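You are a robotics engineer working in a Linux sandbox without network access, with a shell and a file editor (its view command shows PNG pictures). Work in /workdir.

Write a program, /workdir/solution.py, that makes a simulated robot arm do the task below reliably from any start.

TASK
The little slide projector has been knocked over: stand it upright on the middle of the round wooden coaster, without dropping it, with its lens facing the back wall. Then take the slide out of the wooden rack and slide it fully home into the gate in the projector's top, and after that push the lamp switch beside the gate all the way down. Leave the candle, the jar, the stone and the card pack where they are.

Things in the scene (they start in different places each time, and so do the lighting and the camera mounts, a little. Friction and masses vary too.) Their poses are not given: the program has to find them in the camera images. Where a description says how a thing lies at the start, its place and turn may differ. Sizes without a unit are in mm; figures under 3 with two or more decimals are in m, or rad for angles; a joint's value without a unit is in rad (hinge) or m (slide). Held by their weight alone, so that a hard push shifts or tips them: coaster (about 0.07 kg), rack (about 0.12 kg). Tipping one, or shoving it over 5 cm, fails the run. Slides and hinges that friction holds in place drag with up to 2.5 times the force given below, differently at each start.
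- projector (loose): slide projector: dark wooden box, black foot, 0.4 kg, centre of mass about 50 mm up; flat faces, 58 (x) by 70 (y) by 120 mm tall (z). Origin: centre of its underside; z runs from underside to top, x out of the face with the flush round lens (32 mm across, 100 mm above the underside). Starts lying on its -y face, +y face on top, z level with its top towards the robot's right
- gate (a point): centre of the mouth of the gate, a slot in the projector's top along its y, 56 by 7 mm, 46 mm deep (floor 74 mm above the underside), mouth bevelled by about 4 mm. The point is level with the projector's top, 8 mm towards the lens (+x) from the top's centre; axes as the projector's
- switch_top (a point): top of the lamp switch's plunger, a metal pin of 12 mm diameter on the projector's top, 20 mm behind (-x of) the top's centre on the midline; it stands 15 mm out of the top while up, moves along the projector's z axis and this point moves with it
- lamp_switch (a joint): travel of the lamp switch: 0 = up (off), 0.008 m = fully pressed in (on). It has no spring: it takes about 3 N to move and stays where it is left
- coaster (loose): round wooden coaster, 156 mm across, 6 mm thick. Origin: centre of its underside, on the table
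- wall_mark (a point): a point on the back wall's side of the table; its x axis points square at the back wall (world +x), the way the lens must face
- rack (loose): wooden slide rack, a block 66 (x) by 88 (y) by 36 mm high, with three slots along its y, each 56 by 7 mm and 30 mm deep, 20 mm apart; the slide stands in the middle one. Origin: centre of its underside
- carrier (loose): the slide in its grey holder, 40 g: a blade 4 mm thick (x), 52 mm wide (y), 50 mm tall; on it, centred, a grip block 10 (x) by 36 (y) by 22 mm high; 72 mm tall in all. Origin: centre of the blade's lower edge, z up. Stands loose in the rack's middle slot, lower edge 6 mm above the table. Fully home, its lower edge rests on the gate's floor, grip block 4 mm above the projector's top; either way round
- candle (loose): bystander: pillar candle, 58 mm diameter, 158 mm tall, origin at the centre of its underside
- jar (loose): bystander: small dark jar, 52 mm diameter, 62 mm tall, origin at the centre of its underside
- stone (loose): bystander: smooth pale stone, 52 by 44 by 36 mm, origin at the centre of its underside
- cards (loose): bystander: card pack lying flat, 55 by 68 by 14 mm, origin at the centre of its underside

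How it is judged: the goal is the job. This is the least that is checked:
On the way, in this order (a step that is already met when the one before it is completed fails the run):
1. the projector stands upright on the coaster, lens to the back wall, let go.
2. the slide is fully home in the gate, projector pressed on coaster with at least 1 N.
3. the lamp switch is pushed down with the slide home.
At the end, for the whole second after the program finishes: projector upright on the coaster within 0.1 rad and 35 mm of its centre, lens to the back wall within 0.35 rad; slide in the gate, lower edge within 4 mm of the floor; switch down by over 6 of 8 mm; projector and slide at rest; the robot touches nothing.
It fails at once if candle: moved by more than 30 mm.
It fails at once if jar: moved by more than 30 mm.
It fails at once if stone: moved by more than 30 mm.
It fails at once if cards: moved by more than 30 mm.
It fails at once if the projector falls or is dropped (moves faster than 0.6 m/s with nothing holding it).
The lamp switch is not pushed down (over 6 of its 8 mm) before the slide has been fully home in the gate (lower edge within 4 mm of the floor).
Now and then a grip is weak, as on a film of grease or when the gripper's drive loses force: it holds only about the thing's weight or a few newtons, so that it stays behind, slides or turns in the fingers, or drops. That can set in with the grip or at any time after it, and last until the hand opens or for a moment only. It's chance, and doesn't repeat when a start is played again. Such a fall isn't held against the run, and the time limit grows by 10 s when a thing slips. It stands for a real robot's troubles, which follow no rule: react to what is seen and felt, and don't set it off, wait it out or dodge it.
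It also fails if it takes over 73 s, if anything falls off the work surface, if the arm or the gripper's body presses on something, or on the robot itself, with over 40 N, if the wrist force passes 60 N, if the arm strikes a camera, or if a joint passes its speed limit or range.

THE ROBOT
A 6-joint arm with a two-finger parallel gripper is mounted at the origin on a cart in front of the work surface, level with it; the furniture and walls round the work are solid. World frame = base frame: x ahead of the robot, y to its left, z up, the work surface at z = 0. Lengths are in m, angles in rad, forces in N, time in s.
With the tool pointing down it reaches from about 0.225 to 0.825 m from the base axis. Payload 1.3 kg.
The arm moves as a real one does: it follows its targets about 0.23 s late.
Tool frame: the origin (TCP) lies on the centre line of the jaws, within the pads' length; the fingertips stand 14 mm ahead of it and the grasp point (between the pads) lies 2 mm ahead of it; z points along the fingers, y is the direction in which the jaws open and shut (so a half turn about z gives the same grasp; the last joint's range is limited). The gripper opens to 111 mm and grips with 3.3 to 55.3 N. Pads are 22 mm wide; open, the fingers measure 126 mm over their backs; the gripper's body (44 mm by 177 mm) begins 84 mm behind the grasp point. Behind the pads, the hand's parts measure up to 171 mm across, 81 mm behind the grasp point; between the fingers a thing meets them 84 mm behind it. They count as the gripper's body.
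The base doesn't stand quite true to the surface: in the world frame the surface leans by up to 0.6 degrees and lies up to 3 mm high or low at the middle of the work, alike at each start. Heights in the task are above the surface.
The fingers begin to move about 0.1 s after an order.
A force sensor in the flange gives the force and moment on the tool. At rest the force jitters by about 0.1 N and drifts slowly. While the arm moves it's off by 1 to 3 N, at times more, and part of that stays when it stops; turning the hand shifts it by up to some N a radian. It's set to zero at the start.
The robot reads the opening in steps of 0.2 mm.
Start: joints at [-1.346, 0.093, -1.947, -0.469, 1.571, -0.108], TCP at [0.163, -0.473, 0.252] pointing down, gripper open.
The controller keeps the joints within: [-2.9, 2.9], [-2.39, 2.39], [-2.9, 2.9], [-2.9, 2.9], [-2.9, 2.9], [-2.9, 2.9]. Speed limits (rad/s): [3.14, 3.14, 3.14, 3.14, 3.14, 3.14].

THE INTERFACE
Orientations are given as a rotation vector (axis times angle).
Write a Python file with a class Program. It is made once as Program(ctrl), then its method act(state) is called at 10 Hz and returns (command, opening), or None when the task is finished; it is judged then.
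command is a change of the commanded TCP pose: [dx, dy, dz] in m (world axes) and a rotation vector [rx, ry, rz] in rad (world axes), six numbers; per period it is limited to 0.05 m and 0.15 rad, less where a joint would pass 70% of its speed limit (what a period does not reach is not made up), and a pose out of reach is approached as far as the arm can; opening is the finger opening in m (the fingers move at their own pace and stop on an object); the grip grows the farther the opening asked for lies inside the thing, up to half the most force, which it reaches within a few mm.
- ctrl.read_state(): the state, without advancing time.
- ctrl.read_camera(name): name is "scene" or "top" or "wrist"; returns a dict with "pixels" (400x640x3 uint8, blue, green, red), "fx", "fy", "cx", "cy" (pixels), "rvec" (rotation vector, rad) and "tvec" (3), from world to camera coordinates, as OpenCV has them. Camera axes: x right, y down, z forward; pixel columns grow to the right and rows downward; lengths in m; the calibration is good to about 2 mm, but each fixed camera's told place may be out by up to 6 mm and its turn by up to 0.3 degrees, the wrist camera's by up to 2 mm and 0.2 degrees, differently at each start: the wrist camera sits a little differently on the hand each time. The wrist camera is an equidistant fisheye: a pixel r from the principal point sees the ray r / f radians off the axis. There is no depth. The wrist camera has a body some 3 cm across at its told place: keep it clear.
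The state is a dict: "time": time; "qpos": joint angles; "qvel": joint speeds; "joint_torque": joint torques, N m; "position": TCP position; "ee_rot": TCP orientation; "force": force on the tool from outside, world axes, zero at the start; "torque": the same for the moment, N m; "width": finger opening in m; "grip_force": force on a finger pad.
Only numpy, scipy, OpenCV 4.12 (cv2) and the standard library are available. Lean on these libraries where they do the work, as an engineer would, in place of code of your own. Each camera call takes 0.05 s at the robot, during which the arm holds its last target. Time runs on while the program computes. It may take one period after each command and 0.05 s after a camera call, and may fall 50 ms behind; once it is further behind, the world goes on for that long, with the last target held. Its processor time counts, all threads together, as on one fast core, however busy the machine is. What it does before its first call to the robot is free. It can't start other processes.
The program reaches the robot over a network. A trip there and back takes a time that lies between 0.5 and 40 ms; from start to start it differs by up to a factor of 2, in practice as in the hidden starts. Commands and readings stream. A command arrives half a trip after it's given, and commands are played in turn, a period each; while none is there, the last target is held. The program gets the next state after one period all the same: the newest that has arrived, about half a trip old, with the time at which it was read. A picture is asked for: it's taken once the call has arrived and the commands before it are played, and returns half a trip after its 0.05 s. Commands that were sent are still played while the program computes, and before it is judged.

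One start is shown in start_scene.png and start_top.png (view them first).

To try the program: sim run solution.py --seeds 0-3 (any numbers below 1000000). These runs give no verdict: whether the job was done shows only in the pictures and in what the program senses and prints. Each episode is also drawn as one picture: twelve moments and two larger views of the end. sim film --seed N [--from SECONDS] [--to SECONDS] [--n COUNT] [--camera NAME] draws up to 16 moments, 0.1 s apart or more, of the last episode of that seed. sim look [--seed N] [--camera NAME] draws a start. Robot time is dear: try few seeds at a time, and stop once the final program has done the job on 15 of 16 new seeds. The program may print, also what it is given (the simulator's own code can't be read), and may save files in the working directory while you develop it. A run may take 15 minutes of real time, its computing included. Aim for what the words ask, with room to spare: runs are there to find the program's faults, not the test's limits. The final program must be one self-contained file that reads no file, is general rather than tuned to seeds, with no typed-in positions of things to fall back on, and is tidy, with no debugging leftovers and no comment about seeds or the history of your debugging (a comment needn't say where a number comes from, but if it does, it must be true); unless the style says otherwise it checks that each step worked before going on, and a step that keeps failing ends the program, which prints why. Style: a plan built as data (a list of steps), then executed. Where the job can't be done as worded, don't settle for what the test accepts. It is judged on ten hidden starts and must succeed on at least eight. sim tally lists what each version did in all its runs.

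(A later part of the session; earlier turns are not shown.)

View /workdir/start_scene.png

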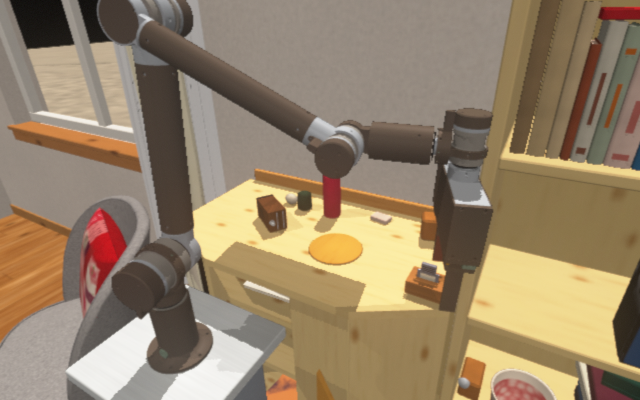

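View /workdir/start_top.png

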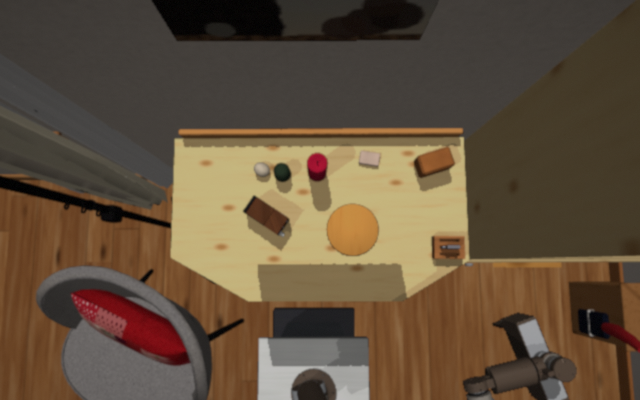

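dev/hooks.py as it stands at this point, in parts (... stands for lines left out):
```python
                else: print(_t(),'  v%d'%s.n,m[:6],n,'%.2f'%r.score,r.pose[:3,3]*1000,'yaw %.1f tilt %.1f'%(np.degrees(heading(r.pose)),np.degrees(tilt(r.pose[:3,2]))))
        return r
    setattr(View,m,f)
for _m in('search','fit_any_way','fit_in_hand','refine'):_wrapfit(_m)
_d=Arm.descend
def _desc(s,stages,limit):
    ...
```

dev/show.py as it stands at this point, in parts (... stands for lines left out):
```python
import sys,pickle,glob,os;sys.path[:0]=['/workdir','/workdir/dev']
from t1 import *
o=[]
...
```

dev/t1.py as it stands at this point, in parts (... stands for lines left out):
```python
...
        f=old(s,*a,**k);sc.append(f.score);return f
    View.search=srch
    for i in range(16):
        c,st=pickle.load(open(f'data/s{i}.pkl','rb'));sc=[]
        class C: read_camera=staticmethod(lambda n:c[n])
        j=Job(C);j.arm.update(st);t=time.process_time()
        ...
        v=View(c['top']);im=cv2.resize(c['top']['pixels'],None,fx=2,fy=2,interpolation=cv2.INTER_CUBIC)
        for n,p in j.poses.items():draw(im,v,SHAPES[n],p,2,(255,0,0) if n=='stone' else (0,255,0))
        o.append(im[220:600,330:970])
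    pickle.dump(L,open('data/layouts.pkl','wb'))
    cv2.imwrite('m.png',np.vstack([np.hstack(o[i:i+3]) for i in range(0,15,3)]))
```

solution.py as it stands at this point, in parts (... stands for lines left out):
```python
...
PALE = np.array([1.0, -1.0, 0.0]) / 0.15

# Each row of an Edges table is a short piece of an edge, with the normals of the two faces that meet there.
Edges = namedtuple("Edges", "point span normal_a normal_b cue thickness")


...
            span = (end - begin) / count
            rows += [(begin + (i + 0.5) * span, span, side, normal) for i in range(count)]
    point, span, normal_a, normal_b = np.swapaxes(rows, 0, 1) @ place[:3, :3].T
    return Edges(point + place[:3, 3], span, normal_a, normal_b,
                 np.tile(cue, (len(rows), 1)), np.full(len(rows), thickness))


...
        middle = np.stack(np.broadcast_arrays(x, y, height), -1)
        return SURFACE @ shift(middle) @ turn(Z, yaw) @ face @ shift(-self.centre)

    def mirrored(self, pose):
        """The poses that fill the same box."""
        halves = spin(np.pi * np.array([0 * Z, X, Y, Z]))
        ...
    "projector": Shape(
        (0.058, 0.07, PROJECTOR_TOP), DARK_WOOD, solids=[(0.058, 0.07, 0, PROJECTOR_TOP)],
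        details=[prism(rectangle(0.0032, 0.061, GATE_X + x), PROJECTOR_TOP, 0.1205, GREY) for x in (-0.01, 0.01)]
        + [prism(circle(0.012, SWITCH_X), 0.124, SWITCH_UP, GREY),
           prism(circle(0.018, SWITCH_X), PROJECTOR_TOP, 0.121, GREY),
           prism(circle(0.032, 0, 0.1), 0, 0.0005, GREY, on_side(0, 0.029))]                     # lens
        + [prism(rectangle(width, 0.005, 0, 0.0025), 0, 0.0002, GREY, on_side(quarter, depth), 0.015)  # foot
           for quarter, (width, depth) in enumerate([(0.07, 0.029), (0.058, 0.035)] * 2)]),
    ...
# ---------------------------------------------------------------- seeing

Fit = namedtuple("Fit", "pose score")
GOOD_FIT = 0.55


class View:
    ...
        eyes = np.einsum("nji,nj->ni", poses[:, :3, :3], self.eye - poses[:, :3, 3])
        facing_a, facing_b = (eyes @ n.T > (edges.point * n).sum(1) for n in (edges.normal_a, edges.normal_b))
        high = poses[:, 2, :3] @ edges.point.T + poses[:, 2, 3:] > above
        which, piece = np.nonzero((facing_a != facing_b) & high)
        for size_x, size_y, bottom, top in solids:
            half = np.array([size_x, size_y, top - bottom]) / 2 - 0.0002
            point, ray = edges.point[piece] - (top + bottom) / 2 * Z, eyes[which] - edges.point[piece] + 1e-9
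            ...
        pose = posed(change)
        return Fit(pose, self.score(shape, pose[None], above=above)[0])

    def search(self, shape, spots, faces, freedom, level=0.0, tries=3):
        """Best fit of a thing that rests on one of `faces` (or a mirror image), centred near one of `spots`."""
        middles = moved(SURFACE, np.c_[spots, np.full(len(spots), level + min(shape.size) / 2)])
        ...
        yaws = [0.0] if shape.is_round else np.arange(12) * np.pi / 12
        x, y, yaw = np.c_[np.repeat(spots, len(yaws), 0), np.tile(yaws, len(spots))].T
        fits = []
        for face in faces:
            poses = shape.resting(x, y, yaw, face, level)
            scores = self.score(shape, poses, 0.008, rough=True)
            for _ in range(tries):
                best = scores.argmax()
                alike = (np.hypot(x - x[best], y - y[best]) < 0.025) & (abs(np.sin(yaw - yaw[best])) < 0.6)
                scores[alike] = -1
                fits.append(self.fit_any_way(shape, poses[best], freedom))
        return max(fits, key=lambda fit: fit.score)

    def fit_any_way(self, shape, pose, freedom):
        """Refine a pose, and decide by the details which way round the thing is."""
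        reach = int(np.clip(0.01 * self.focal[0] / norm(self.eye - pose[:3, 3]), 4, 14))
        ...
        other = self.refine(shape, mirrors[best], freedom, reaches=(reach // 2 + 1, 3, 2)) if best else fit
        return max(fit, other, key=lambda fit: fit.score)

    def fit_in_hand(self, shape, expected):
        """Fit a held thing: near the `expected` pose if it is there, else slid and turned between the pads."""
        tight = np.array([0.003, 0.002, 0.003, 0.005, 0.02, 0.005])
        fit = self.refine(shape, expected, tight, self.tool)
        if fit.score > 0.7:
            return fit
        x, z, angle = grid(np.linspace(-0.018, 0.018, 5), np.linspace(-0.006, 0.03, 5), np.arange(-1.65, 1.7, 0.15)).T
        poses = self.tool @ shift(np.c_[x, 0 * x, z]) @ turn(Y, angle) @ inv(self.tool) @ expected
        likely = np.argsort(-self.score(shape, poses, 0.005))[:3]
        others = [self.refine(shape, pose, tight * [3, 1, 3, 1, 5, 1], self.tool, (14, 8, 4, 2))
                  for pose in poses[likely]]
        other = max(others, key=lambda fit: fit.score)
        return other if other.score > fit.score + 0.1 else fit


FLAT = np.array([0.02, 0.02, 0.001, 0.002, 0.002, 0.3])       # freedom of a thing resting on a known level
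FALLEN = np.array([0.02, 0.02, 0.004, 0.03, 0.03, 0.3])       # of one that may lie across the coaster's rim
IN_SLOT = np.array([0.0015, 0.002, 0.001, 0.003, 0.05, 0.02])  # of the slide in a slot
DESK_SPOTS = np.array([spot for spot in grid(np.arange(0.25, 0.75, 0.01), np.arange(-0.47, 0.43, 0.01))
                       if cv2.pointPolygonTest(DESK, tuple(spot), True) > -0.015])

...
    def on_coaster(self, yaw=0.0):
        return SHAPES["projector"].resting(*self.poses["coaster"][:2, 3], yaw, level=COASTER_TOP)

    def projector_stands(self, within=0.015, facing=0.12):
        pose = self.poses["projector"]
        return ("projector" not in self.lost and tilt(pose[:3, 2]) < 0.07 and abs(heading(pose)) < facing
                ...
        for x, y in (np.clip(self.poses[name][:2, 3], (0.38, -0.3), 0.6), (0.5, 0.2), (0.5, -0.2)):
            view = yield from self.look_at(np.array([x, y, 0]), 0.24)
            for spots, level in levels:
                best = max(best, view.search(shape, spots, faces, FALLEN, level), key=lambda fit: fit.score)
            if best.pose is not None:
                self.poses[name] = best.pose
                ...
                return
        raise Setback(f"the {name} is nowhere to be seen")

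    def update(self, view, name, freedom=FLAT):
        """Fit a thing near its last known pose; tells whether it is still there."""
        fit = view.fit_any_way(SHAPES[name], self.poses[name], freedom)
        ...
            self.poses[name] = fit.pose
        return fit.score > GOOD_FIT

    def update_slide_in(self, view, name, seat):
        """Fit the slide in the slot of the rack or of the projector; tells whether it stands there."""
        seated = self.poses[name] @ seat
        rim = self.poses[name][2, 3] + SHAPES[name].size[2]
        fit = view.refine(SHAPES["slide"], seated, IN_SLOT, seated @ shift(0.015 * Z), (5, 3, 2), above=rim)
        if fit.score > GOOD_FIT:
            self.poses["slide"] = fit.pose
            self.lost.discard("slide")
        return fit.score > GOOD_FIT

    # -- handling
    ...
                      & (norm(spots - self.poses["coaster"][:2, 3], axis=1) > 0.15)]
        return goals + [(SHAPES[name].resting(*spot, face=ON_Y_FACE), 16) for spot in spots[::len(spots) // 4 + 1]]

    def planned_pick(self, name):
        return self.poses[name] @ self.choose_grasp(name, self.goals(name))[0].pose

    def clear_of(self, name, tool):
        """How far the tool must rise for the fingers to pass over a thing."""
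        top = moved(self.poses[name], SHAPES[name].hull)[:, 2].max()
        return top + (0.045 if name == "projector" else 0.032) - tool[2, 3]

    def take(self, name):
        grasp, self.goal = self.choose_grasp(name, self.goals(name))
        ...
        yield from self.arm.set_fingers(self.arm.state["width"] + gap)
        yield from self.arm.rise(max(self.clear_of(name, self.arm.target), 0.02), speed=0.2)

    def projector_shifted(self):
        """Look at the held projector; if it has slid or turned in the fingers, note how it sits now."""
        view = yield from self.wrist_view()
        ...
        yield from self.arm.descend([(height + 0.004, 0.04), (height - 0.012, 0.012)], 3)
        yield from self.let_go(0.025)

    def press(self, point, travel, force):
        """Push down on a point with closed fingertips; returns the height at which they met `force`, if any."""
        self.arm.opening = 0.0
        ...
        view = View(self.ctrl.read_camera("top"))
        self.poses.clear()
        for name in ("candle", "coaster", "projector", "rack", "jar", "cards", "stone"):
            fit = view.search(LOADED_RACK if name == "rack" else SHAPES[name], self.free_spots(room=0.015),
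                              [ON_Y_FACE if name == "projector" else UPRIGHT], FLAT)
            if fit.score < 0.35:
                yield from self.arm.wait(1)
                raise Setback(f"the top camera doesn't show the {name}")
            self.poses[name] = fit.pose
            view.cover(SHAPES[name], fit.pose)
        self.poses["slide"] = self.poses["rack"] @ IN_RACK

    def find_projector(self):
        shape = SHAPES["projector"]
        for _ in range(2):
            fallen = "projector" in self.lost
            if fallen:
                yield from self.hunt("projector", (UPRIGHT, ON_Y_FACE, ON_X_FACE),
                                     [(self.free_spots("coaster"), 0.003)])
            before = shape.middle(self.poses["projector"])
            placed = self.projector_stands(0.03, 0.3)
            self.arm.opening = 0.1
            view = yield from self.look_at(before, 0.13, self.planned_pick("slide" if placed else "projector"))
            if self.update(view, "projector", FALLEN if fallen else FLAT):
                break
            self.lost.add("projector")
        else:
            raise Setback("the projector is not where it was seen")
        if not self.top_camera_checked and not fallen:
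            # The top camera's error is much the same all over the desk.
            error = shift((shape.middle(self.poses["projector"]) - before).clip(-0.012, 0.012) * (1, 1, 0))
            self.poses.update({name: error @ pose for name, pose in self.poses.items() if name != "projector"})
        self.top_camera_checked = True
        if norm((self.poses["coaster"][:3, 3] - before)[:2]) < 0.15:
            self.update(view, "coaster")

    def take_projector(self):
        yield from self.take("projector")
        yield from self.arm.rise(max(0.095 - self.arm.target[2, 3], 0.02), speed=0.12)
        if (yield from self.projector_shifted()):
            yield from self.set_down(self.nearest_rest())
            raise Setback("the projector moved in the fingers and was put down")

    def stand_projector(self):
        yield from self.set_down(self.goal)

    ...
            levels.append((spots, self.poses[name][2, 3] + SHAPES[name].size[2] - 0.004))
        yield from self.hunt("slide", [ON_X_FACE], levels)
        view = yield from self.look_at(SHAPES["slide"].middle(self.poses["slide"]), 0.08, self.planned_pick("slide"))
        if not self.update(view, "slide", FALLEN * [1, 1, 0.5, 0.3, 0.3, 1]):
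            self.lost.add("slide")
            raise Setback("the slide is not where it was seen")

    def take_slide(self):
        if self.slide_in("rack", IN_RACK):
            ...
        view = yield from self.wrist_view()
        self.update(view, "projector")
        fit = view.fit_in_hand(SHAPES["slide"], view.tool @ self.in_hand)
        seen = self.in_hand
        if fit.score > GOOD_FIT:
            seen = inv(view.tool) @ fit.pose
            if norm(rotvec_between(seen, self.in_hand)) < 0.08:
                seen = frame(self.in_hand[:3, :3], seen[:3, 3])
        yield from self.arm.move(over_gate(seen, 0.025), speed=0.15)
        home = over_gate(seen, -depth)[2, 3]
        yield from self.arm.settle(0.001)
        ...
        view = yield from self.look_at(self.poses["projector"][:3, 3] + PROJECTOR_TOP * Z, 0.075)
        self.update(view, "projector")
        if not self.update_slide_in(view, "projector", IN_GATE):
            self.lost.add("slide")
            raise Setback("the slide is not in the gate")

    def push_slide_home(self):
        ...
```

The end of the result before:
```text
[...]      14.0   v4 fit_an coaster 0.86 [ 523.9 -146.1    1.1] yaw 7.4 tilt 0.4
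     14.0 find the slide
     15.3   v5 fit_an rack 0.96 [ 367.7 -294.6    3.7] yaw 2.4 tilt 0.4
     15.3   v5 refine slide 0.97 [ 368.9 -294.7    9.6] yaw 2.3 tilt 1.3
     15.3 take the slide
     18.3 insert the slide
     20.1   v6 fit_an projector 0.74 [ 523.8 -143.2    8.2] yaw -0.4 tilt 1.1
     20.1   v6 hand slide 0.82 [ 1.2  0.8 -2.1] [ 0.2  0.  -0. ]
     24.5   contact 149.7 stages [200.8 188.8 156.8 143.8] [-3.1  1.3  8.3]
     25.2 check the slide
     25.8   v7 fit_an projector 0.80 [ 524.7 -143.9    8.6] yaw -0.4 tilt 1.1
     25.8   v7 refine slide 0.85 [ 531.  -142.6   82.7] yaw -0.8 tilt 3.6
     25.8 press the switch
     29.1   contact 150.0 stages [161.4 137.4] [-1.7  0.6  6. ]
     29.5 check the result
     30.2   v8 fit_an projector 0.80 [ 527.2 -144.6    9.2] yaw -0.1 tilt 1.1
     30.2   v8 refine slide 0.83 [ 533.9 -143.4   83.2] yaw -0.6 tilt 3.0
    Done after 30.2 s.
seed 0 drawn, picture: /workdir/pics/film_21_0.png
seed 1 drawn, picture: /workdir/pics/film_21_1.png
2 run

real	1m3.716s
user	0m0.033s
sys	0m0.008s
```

```bash
cd /workdir; python3 dev/show.py 23915 1 2 3 8 9 10; sim film --seed 0 --from 5 --to 9 --n 12
```

View /workdir/m.png

View /workdir/pics/film_21_0.png

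```text
picture: /workdir/pics/part_0_0.png
```

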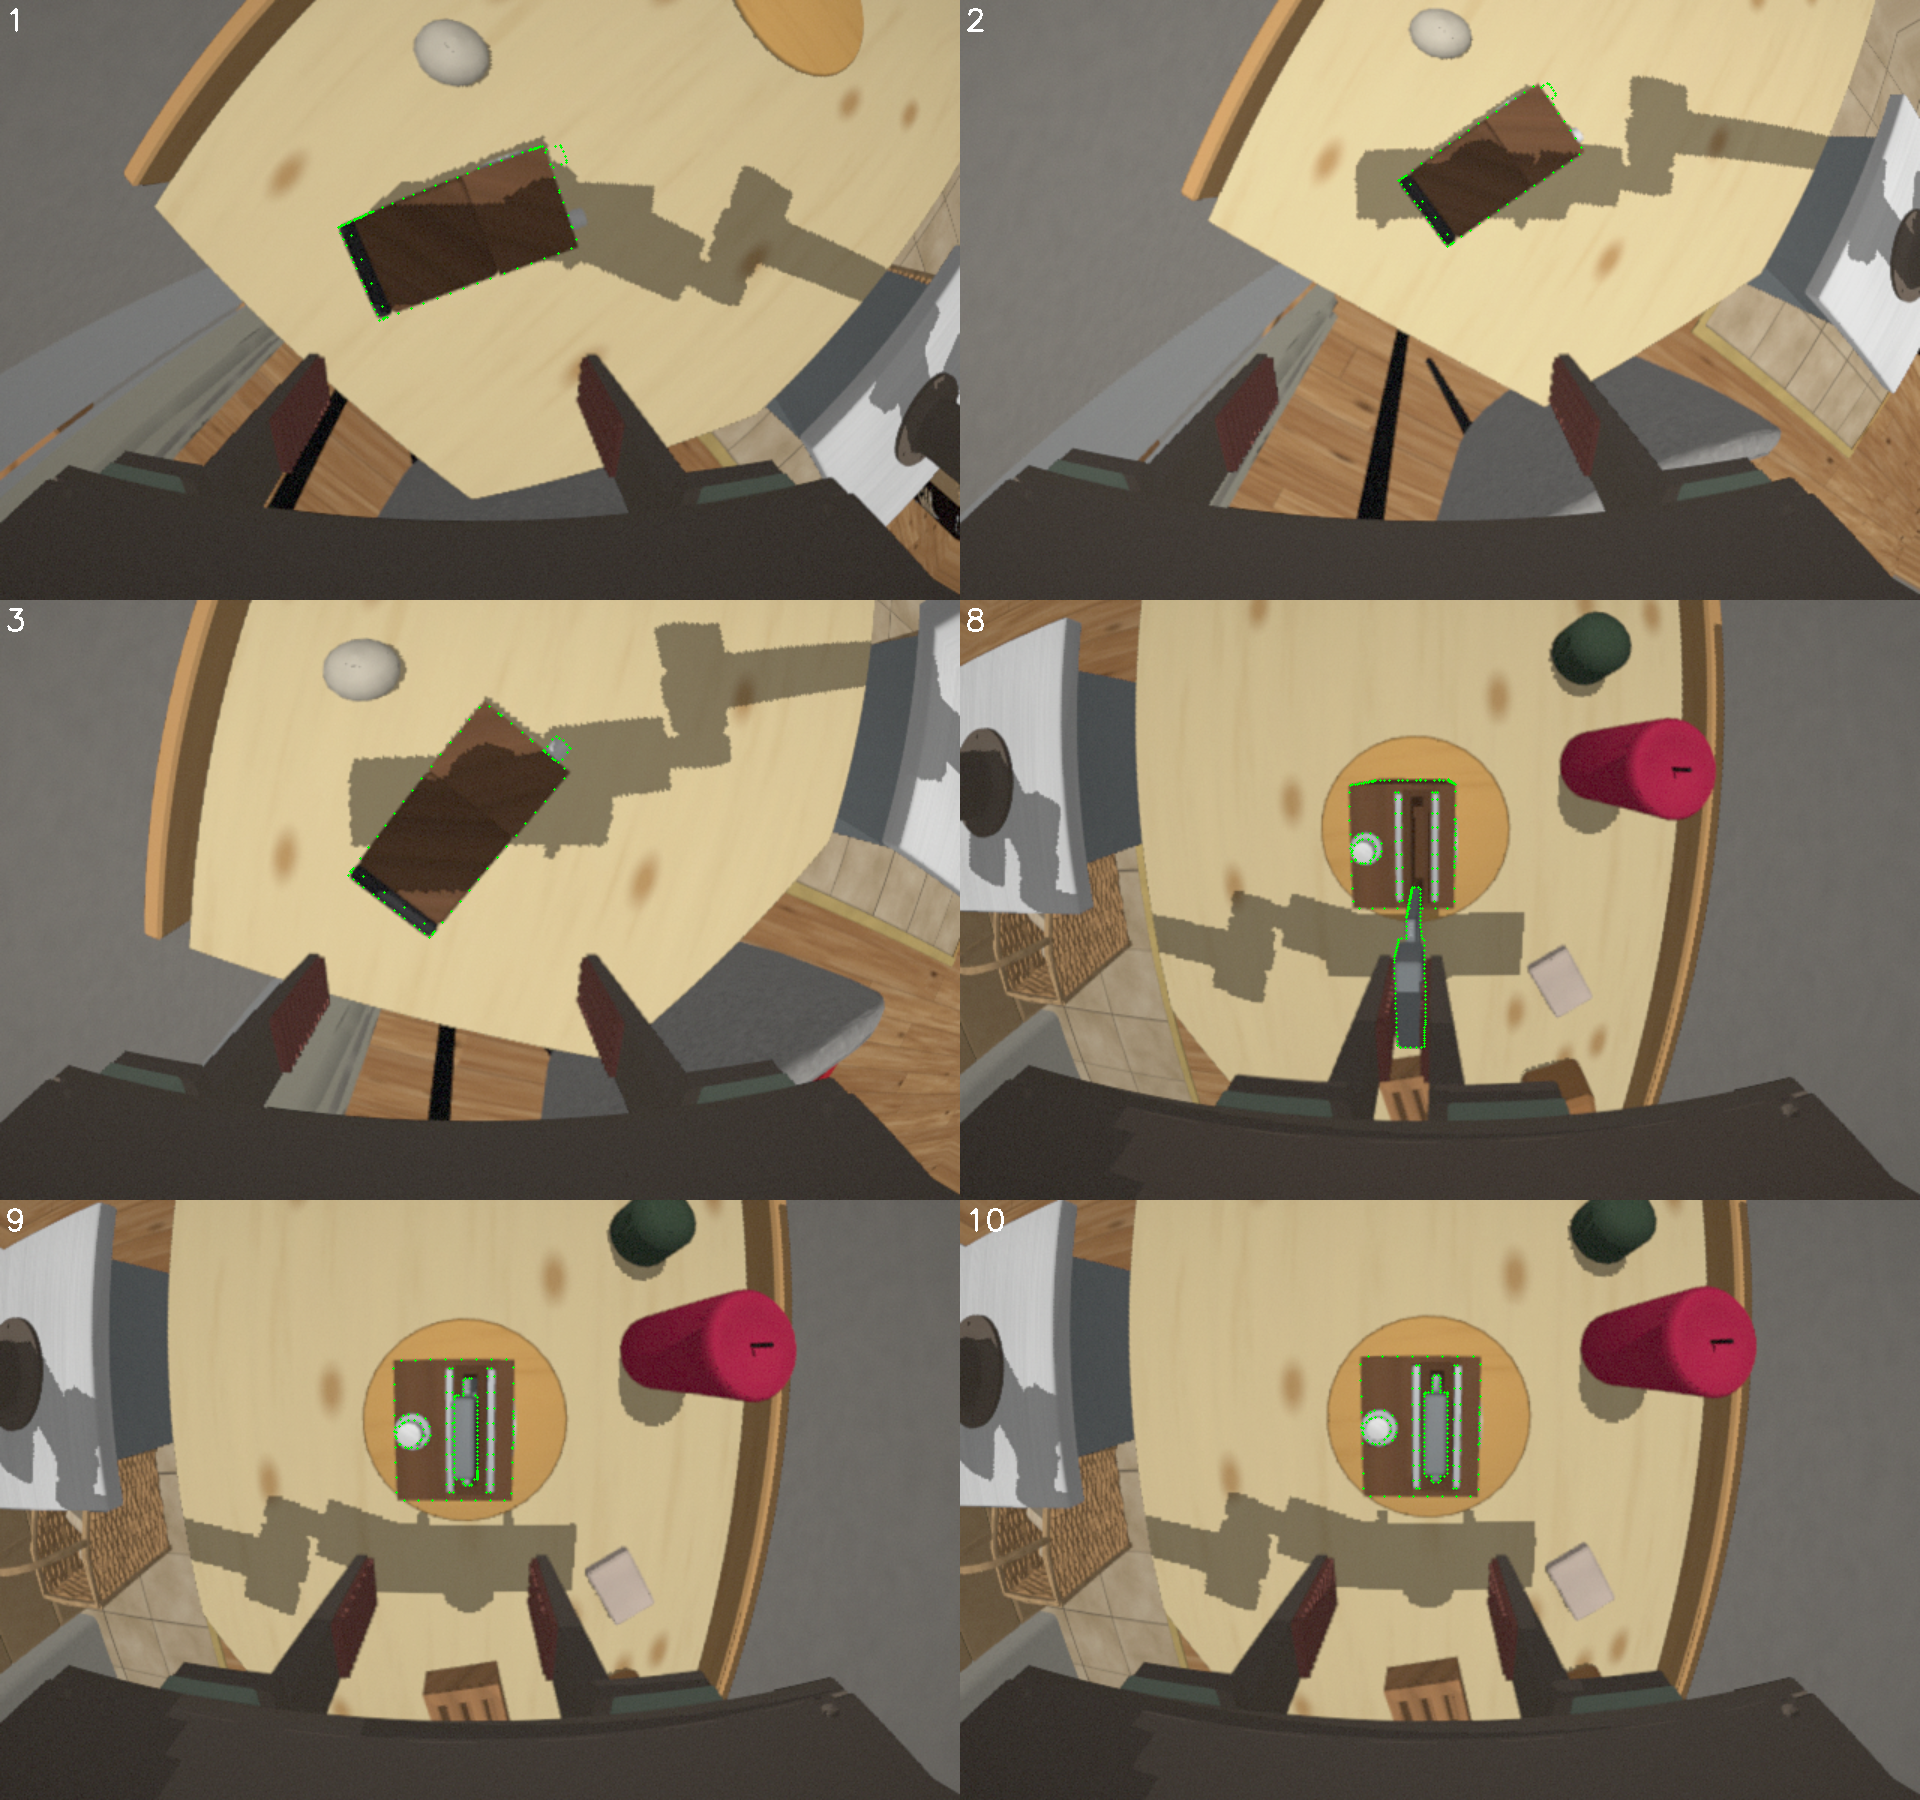

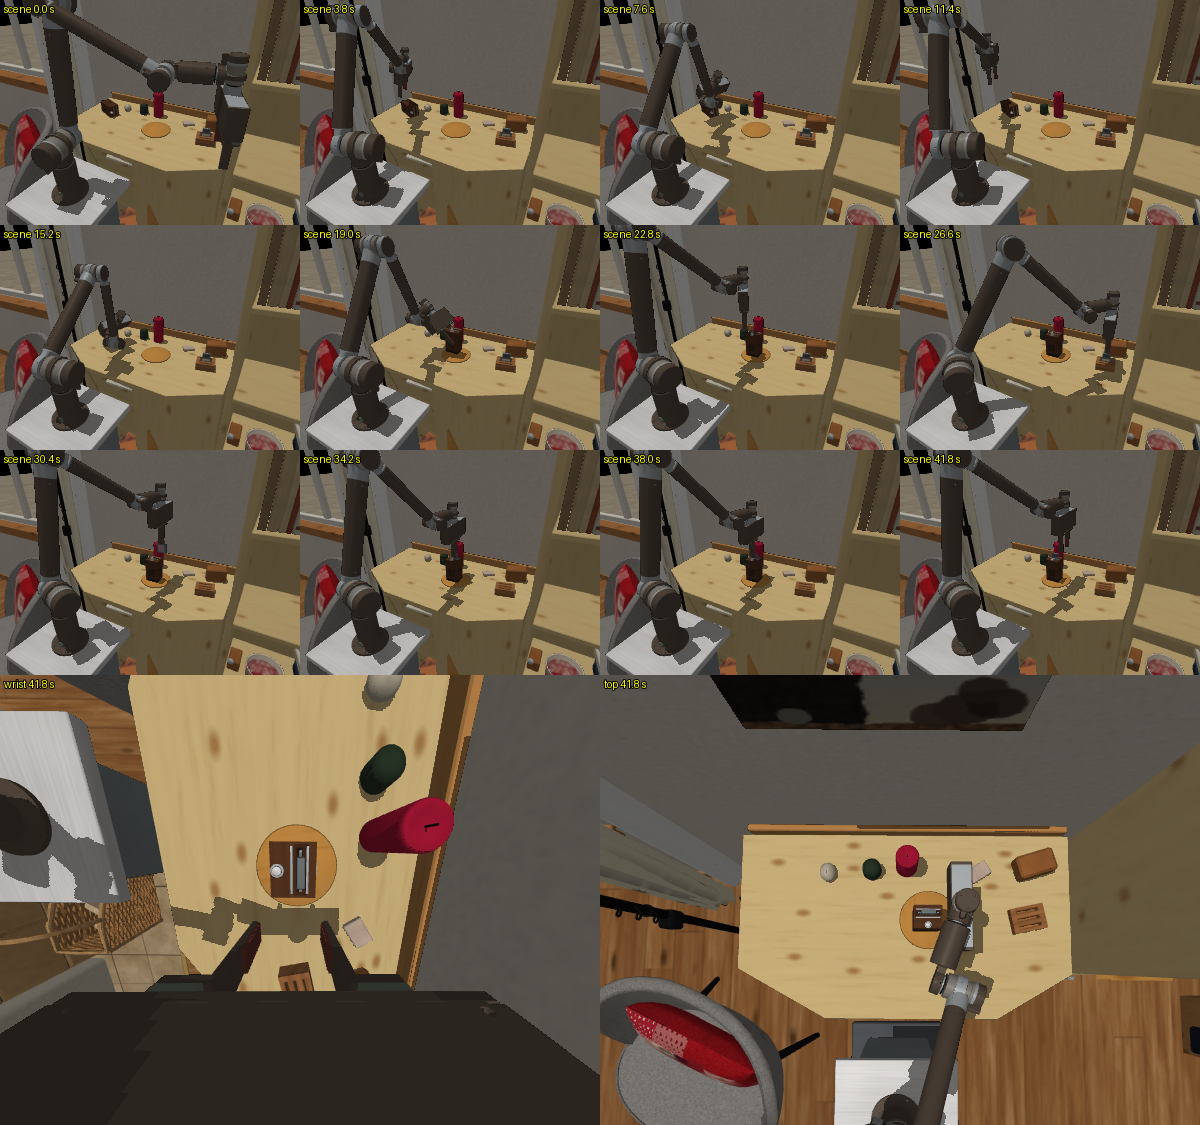

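```bash
cd /workdir; python3 - <<'E'
s=open('solution.py').read()
def rep(a,b):
    global s
    assert s.count(a)==1,(s.count(a),a); s=s.replace(a,b)
def between(a,b,new):
    global s
    i=s.index(a);j=s.index(b,i);s=s[:i]+new+s[j:]
rep('''Edges = namedtuple("Edges", "point span normal_a normal_b cue thickness")''','''# `front` is the normal of a flat marking, which shows only from that side, and zero for a solid part.
Edges = namedtuple("Edges", "point span normal_a normal_b front cue thickness")''')
rep('''    return Edges(point + place[:3, 3], span, normal_a, normal_b,
                 np.tile(cue, (len(rows), 1)), np.full(len(rows), thickness))''','''    front = place[:3, 2] * (top - bottom < 0.002)
    return Edges(point + place[:3, 3], span, normal_a, normal_b, np.tile(front, (len(rows), 1)),
                 np.tile(cue, (len(rows), 1)), np.full(len(rows), thickness))''')
rep('''        which, piece = np.nonzero((facing_a != facing_b) & high)
''','''        sight = eyes - edges.point.mean(0)
        in_front = sight @ edges.front.T >= 0.25 * np.outer(norm(sight, axis=1), norm(edges.front, axis=1))
        which, piece = np.nonzero((facing_a != facing_b) & high & in_front)
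''')
rep('''        + [prism(circle(0.012, SWITCH_X), 0.124, SWITCH_UP, GREY),
           prism(circle(0.018, SWITCH_X), PROJECTOR_TOP, 0.121, GREY),
''','''        + [prism(circle(0.012, SWITCH_X), 0.124, SWITCH_UP, GREY)] * 2    # twice: it tells front from back
        + [prism(circle(0.018, SWITCH_X), PROJECTOR_TOP, 0.121, GREY),                           # its collar
''')
rep('''    def mirrored(self, pose):''','''    def laid_down(self, pose, level):
        """The resting pose nearest to `pose`."""
        up = max((X, -X, Y, -Y, Z), key=lambda axis: pose[2, :3] @ axis)
        righting = Rotation.align_vectors([Z], [pose[:3, :3] @ up])[0].as_matrix()
        middle = self.middle(inv(SURFACE) @ pose)
        return self.resting(*middle[:2], face=frame(righting @ pose[:3, :3]), level=level)

    def mirrored(self, pose):''')
between('FLAT = np.array','IN_SLOT =','')
rep('''IN_SLOT = np.array([0.0015, 0.002, 0.001, 0.003, 0.05, 0.02])  # of the slide in a slot
''','')
rep('''GOOD_FIT = 0.55
''','''GOOD_FIT, FAIR_FIT = 0.55, 0.4
# How far a pose may be out, along and about x, y and z.
RESTING = np.array([0.02, 0.02, 0.0002, 0.001, 0.001, 0.3])
IN_SLOT = np.array([0.0015, 0.002, 0.001, 0.003, 0.05, 0.02])
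IN_HAND = np.array([0.003, 0.002, 0.002, 0.005, 0.02, 0.005])
''')
rep('''        tight = np.array([0.003, 0.002, 0.003, 0.005, 0.02, 0.005])
''','')
s=s.replace("expected, tight,","expected, IN_HAND,").replace("tight * [3, 1, 3, 1, 5, 1]","IN_HAND * [3, 1, 4, 1, 5, 1]")
rep("def search(self, shape, spots, faces, freedom, level=0.0, tries=3)","def search(self, shape, spots, faces, level=0.0, tries=3)")
rep("self.fit_any_way(shape, poses[best], freedom)","self.fit_any_way(shape, poses[best])")
between("    def fit_any_way","    def fit_in_hand",'''    def fit_resting(self, shape, pose):
        reach = int(np.clip(0.01 * self.focal[0] / norm(self.eye - pose[:3, 3]), 4, 14))
        return self.refine(shape, pose, RESTING, reaches=(reach, reach // 2 + 1, 2))

    def fit_any_way(self, shape, pose):
        """Refine a resting pose, and decide by the details which way round the thing is."""
        fit = self.fit_resting(shape, pose)
        if not shape.solids:
            return fit
        mirrors = [mirror for mirror in shape.mirrored(fit.pose)[1:] if mirror[2, 2] > -0.5]
        others = [self.refine(shape, mirror, RESTING, reaches=(4, 2)) for mirror in mirrors]
        return max(fit, *others, key=lambda fit: fit.score)

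''')
rep('''            for _ in range(tries):
                best = scores.argmax()''','''            for _ in range(tries):
                best = scores.argmax()''')
rep("fits.append(self.fit_any_way(shape, poses[best]))\n        return max(fits, key=lambda fit: fit.score)",
"fits.append((scores_best, poses[best]))\n        XX")
between("        fits = []\n        for face in faces","    def fit_resting",'''        peaks = []
        for face in faces:
            poses = shape.resting(x, y, yaw, face, level)
            scores = self.score(shape, poses, 0.008, rough=True)
            for _ in range(tries):
                best = scores.argmax()
                peaks.append(Fit(poses[best], scores[best]))
                scores[(np.hypot(x - x[best], y - y[best]) < 0.025) & (abs(np.sin(yaw - yaw[best])) < 0.6)] = -1
        peaks.sort(key=lambda peak: -peak.score)
        return max((self.fit_any_way(shape, peak.pose) for peak in peaks[:tries + len(faces) - 1]),
                   key=lambda fit: fit.score)

''')
rep("view.search(shape, spots, faces, FALLEN, level)","view.search(shape, spots, faces, level)")
between("    def update(self, view, name","    def update_slide_in",'''    def update(self, view, name, any_way=False):
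        """Fit a thing near its last known pose; tells whether it is still there."""
        fit = (view.fit_any_way if any_way else view.fit_resting)(SHAPES[name], self.poses[name])
        if fit.score > GOOD_FIT:
            self.poses[name] = fit.pose
        return fit.score > GOOD_FIT

''')
rep('''above=rim)
        if fit.score > GOOD_FIT:
            self.poses["slide"] = fit.pose
            self.lost.discard("slide")
        return fit.score > GOOD_FIT''','''above=rim)
        if fit.score > FAIR_FIT:
            self.poses["slide"] = fit.pose
            self.lost.discard("slide")
        return fit.score > FAIR_FIT''')
rep('''    def projector_stands(''','''    def projector_laid_down(self, pose):
        """The resting pose, on the coaster or the desk, that is nearest to a pose of the projector."""
        shape = SHAPES["projector"]
        over_coaster = norm((shape.middle(pose) - self.poses["coaster"][:3, 3])[:2]) < SHAPES["coaster"].size[0] / 2
        return shape.laid_down(pose, COASTER_TOP * over_coaster)

    def projector_stands(''')
between("    def planned_pick","    def clear_of",'''    def planned_pick(self, name):
        """The tool pose in which a thing will probably be taken, if that can be told yet."""
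        try:
            return self.poses[name] @ self.choose_grasp(name, self.goals(name))[0].pose
        except Setback:
            return None

''')
between("    def projector_shifted","    def press(",'''    def regauge_projector(self):
        """See how the projector sits in the fingers; returns how far its corners are from where they were thought."""
        shape = SHAPES["projector"]
        view = yield from self.wrist_view()
        fit = view.fit_in_hand(shape, view.tool @ self.in_hand)
        if fit.score < GOOD_FIT:
            return 0.0
        before, self.in_hand = self.in_hand, self.steadied(inv(view.tool) @ fit.pose, 0.04)
        return norm(moved(self.in_hand, shape.hull) - moved(before, shape.hull), axis=1).max()

    def steadied(self, seen, noise):
        """A pose seen in the hand, with a turn of less than `noise` put down to the camera."""
        if norm(rotvec_between(seen, self.in_hand)) > noise:
            return seen
        pivot = SHAPES[self.holding].centre * (self.holding == "projector")
        return frame(self.in_hand[:3, :3], seen[:3, 3] + (seen - self.in_hand)[:3, :3] @ pivot)

    def set_down(self, goal):
        """Lower the projector into a pose, making up for any slip in the fingers, and let go once it is borne."""
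        for _ in range(3):
            hover = raised(goal @ inv(self.in_hand), 0.02)
            if np.isinf(crowding(hover[None], self.spheres(), self.obstacles())[0]):
                goal = self.projector_laid_down(self.arm.pose @ self.in_hand)
                hover = raised(goal @ inv(self.in_hand), 0.02)
            yield from self.travel(hover, "coaster")
            if (yield from self.regauge_projector()) < 0.004:
                break
        height = (goal @ inv(self.in_hand))[2, 3]
        yield from self.arm.descend([(height + 0.005, 0.04), (height - 0.012, 0.012)], 3)
        yield from self.let_go(0.025)
        self.poses["projector"] = self.projector_laid_down(self.poses["projector"])

''')
between('''            fit = view.search(LOADED_RACK''','''    def stand_projector''','''            fit = view.search(LOADED_RACK if name == "rack" else SHAPES[name], self.free_spots(room=0.015),
                              [ON_Y_FACE if name == "projector" else UPRIGHT])
            if fit.score < FAIR_FIT:
                yield from self.arm.wait(1)
                raise Setback(f"the top camera doesn't show the {name}")
            self.poses[name] = fit.pose
            view.cover(SHAPES[name], fit.pose)
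        self.poses["slide"] = self.poses["rack"] @ IN_RACK

    def find_projector(self):
        shape = SHAPES["projector"]
        self.arm.opening = 0.1
        for _ in range(2):
            if "projector" in self.lost:
                self.top_camera_checked = True
                yield from self.hunt("projector", (UPRIGHT, ON_Y_FACE, ON_X_FACE), [(self.free_spots("coaster"), 0)])
            pose = self.poses["projector"] = self.projector_laid_down(self.poses["projector"])
            then = self.planned_pick("slide" if self.projector_stands(0.03, 0.3) else "projector")
            # If it lies, look from beyond its top, where the gate and the switch show which way round it is.
            view = yield from self.look_at(shape.middle(pose) + 0.1 * pose[:3, 2] * (1, 1, 0), 0.13, then)
            if self.update(view, "projector", any_way=True):
                break
            self.lost.add("projector")
        else:
            raise Setback("the projector is not where it was seen")
        if not self.top_camera_checked:
            # The top camera's error is much the same all over the desk.
            error = shift((shape.middle(self.poses["projector"]) - shape.middle(pose)) * (1, 1, 0))
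            self.poses.update({name: error @ known for name, known in self.poses.items() if name != "projector"})
            self.top_camera_checked = True
        if norm((self.poses["coaster"] - pose)[:2, 3]) < 0.15:
            self.update(view, "coaster")

    def take_projector(self):
        yield from self.take("projector")
        yield from self.arm.rise(max(0.095 - self.arm.target[2, 3], 0.02), speed=0.12)
        if (yield from self.regauge_projector()) > 0.015:
            yield from self.set_down(self.projector_laid_down(self.arm.pose @ self.in_hand))
            raise Setback("the projector moved in the fingers and was put down")

''')
rep('''"slide", FALLEN * [1, 1, 0.5, 0.3, 0.3, 1])''','''"slide", any_way=True)''')
between("        seen = self.in_hand\n","        yield from self.arm.move(over_gate(seen",'''        seen = self.steadied(inv(view.tool) @ fit.pose, 0.08) if fit.score > GOOD_FIT else self.in_hand
''')
rep('''            self.lost.add("slide")
            raise Setback("the slide is not in the gate")''','''            self.lost.add("slide")
            self.felt_home = False
            raise Setback("the slide is not in the gate")''')
open('solution.py','w').write(s)
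h=open('dev/hooks.py').read().replace("('search',","('search','fit_resting',");open('dev/hooks.py','w').write(h)
E
export OMP_NUM_THREADS=1; python3 dev/t1.py | tail -16; cat > dev/t4.py <<'E'
import sys,pickle,glob,os;sys.path[:0]=['/workdir','/workdir/dev']
from t1 import *
P=SHAPES['projector']
def mir(v,p):
    f=v.fit_resting(P,p);return np.array([f.score]+[v.refine(P,m,RESTING,reaches=(4,2)).score for m in P.mirrored(f.pose)[1:] if m[2,2]>-.5])
L=pickle.load(open('data/layouts.pkl','rb'))
for i in range(16):
    c,_=pickle.load(open(f'data/s{i}.pkl','rb'));p=L[i]['projector'];print(i,p[2,1].round(),np.degrees(heading(p)).round(),mir(View(c['top']),p))
for f in sorted(glob.glob('data/r_*/*.fit')):
    v=View(*pickle.load(open(f[:-3]+'pkl','rb')))
    for nm,p,sc,ab in pickle.load(open(f,'rb')):
        if nm=='projector' and v.tool is not None and norm(P.middle(p)-v.tool[:3,3])>.04: print(f,np.degrees(heading(p)).round(),mir(v,P.laid_down(p,.006*(p[2,2]>.9))))
E
python3 dev/t4.py
```

```text
0 0.51 0.03 [0.932 0.963 0.827 0.927 0.884 0.946 0.871] slant 45.0 0.0 0.0 1.0
1 0.53 0.02 [0.887 0.962 0.809 0.947 0.859 0.934 0.807] slant 30.0 0.0 0.0 1.0
2 0.43 0.28 [0.951 0.961 0.823 0.935 0.789 0.941 0.864] slant 38.0 0.0 0.0 0.0
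3 0.49 0.02 [0.904 0.964 0.861 0.911 0.879 0.944 0.76 ] slant 52.0 0.0 0.0 1.0
4 0.6 0.13 [0.953 0.973 0.768 0.952 0.838 0.927 0.687] slant 30.0 0.0 -180.0 1.0
5 0.43 0.02 [0.896 0.979 0.769 0.971 0.813 0.93  0.64 ] slant 22.0 0.0 0.0 1.0
6 0.43 0.03 [0.532 0.94  0.721 0.894 0.644 0.917 0.765] slant 52.0 0.0 0.0 1.0
7 0.65 0.19 [0.866 0.973 0.833 0.953 0.855 0.947 0.728] slant 45.0 0.0 30.0 1.0
8 0.64 0.03 [0.913 0.975 0.801 0.959 0.81  0.947 0.702] slant 45.0 0.0 0.0 1.0
9 0.61 0.03 [0.933 0.964 0.793 0.945 0.858 0.951 0.822] slant 22.0 0.0 0.0 1.0
10 0.63 0.04 [0.686 0.938 0.73  0.915 0.743 0.928 0.796] slant 37.0 0.0 0.0 1.0
11 0.63 0.03 [0.916 0.964 0.784 0.706 0.842 0.944 0.836] slant 30.0 0.0 0.0 1.0
12 0.64 0.24 [0.873 0.972 0.789 0.956 0.841 0.938 0.815] slant 37.0 0.0 30.0 1.0
13 0.61 0.03 [0.682 0.938 0.751 0.886 0.687 0.929 0.781] slant 45.0 0.0 0.0 1.0
14 0.6 0.03 [0.907 0.965 0.849 0.916 0.855 0.948 0.802] slant 15.0 0.8 0.0 1.0
15 0.58 0.03 [0.623 0.96  0.716 0.934 0.685 0.884 0.607] slant 52.0 0.0 0.0 1.0
0 1.0 -25.0 [0.82  0.613 0.617 0.712]
1 1.0 31.0 [0.807 0.666 0.665 0.747]
2 1.0 -27.0 [0.816 0.601 0.594 0.734]
3 1.0 1.0 [0.86  0.65  0.647 0.768]
4 1.0 -26.0 [0.766 0.633 0.641 0.721]
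5 1.0 -11.0 [0.775 0.621 0.628 0.708]
6 1.0 -21.0 [0.72  0.531 0.543 0.632]
7 1.0 -26.0 [0.841 0.623 0.634 0.757]
8 1.0 27.0 [0.802 0.659 0.659 0.72 ]
9 1.0 8.0 [0.784 0.631 0.63  0.726]
10 1.0 -20.0 [0.724 0.564 0.564 0.634]
11 1.0 -12.0 [0.788 0.598 0.59  0.709]
12 1.0 -26.0 [0.788 0.612 0.631 0.73 ]
13 1.0 -22.0 [0.744 0.54  0.541 0.645]
14 1.0 22.0 [0.846 0.638 0.633 0.762]
15 1.0 -37.0 [0.715 0.563 0.558 0.656]
data/r_23915/01.fit 156.0 [0.69  0.549 0.546 0.773]
data/r_23915/02.fit 156.0 [0.772 0.477 0.481 0.838]
data/r_23915/03.fit -24.0 [0.774 0.543 0.544 0.69 ]
data/r_23915/06.fit -0.0 [0.882 0.286]
data/r_23915/08.fit -0.0 [0.873 0.262]
data/r_23915/09.fit -0.0 [0.808 0.299]
data/r_23915/10.fit -0.0 [0.872 0.239]
data/r_c74d2/01.fit 32.0 [0.697 0.538 0.541 0.607]
data/r_c74d2/04.fit -0.0 [0.851 0.236]
data/r_c74d2/06.fit -0.0 [0.822 0.216]
data/r_c74d2/07.fit -0.0 [0.774 0.175]
data/r_c74d2/08.fit -0.0 [0.766 0.156]
```

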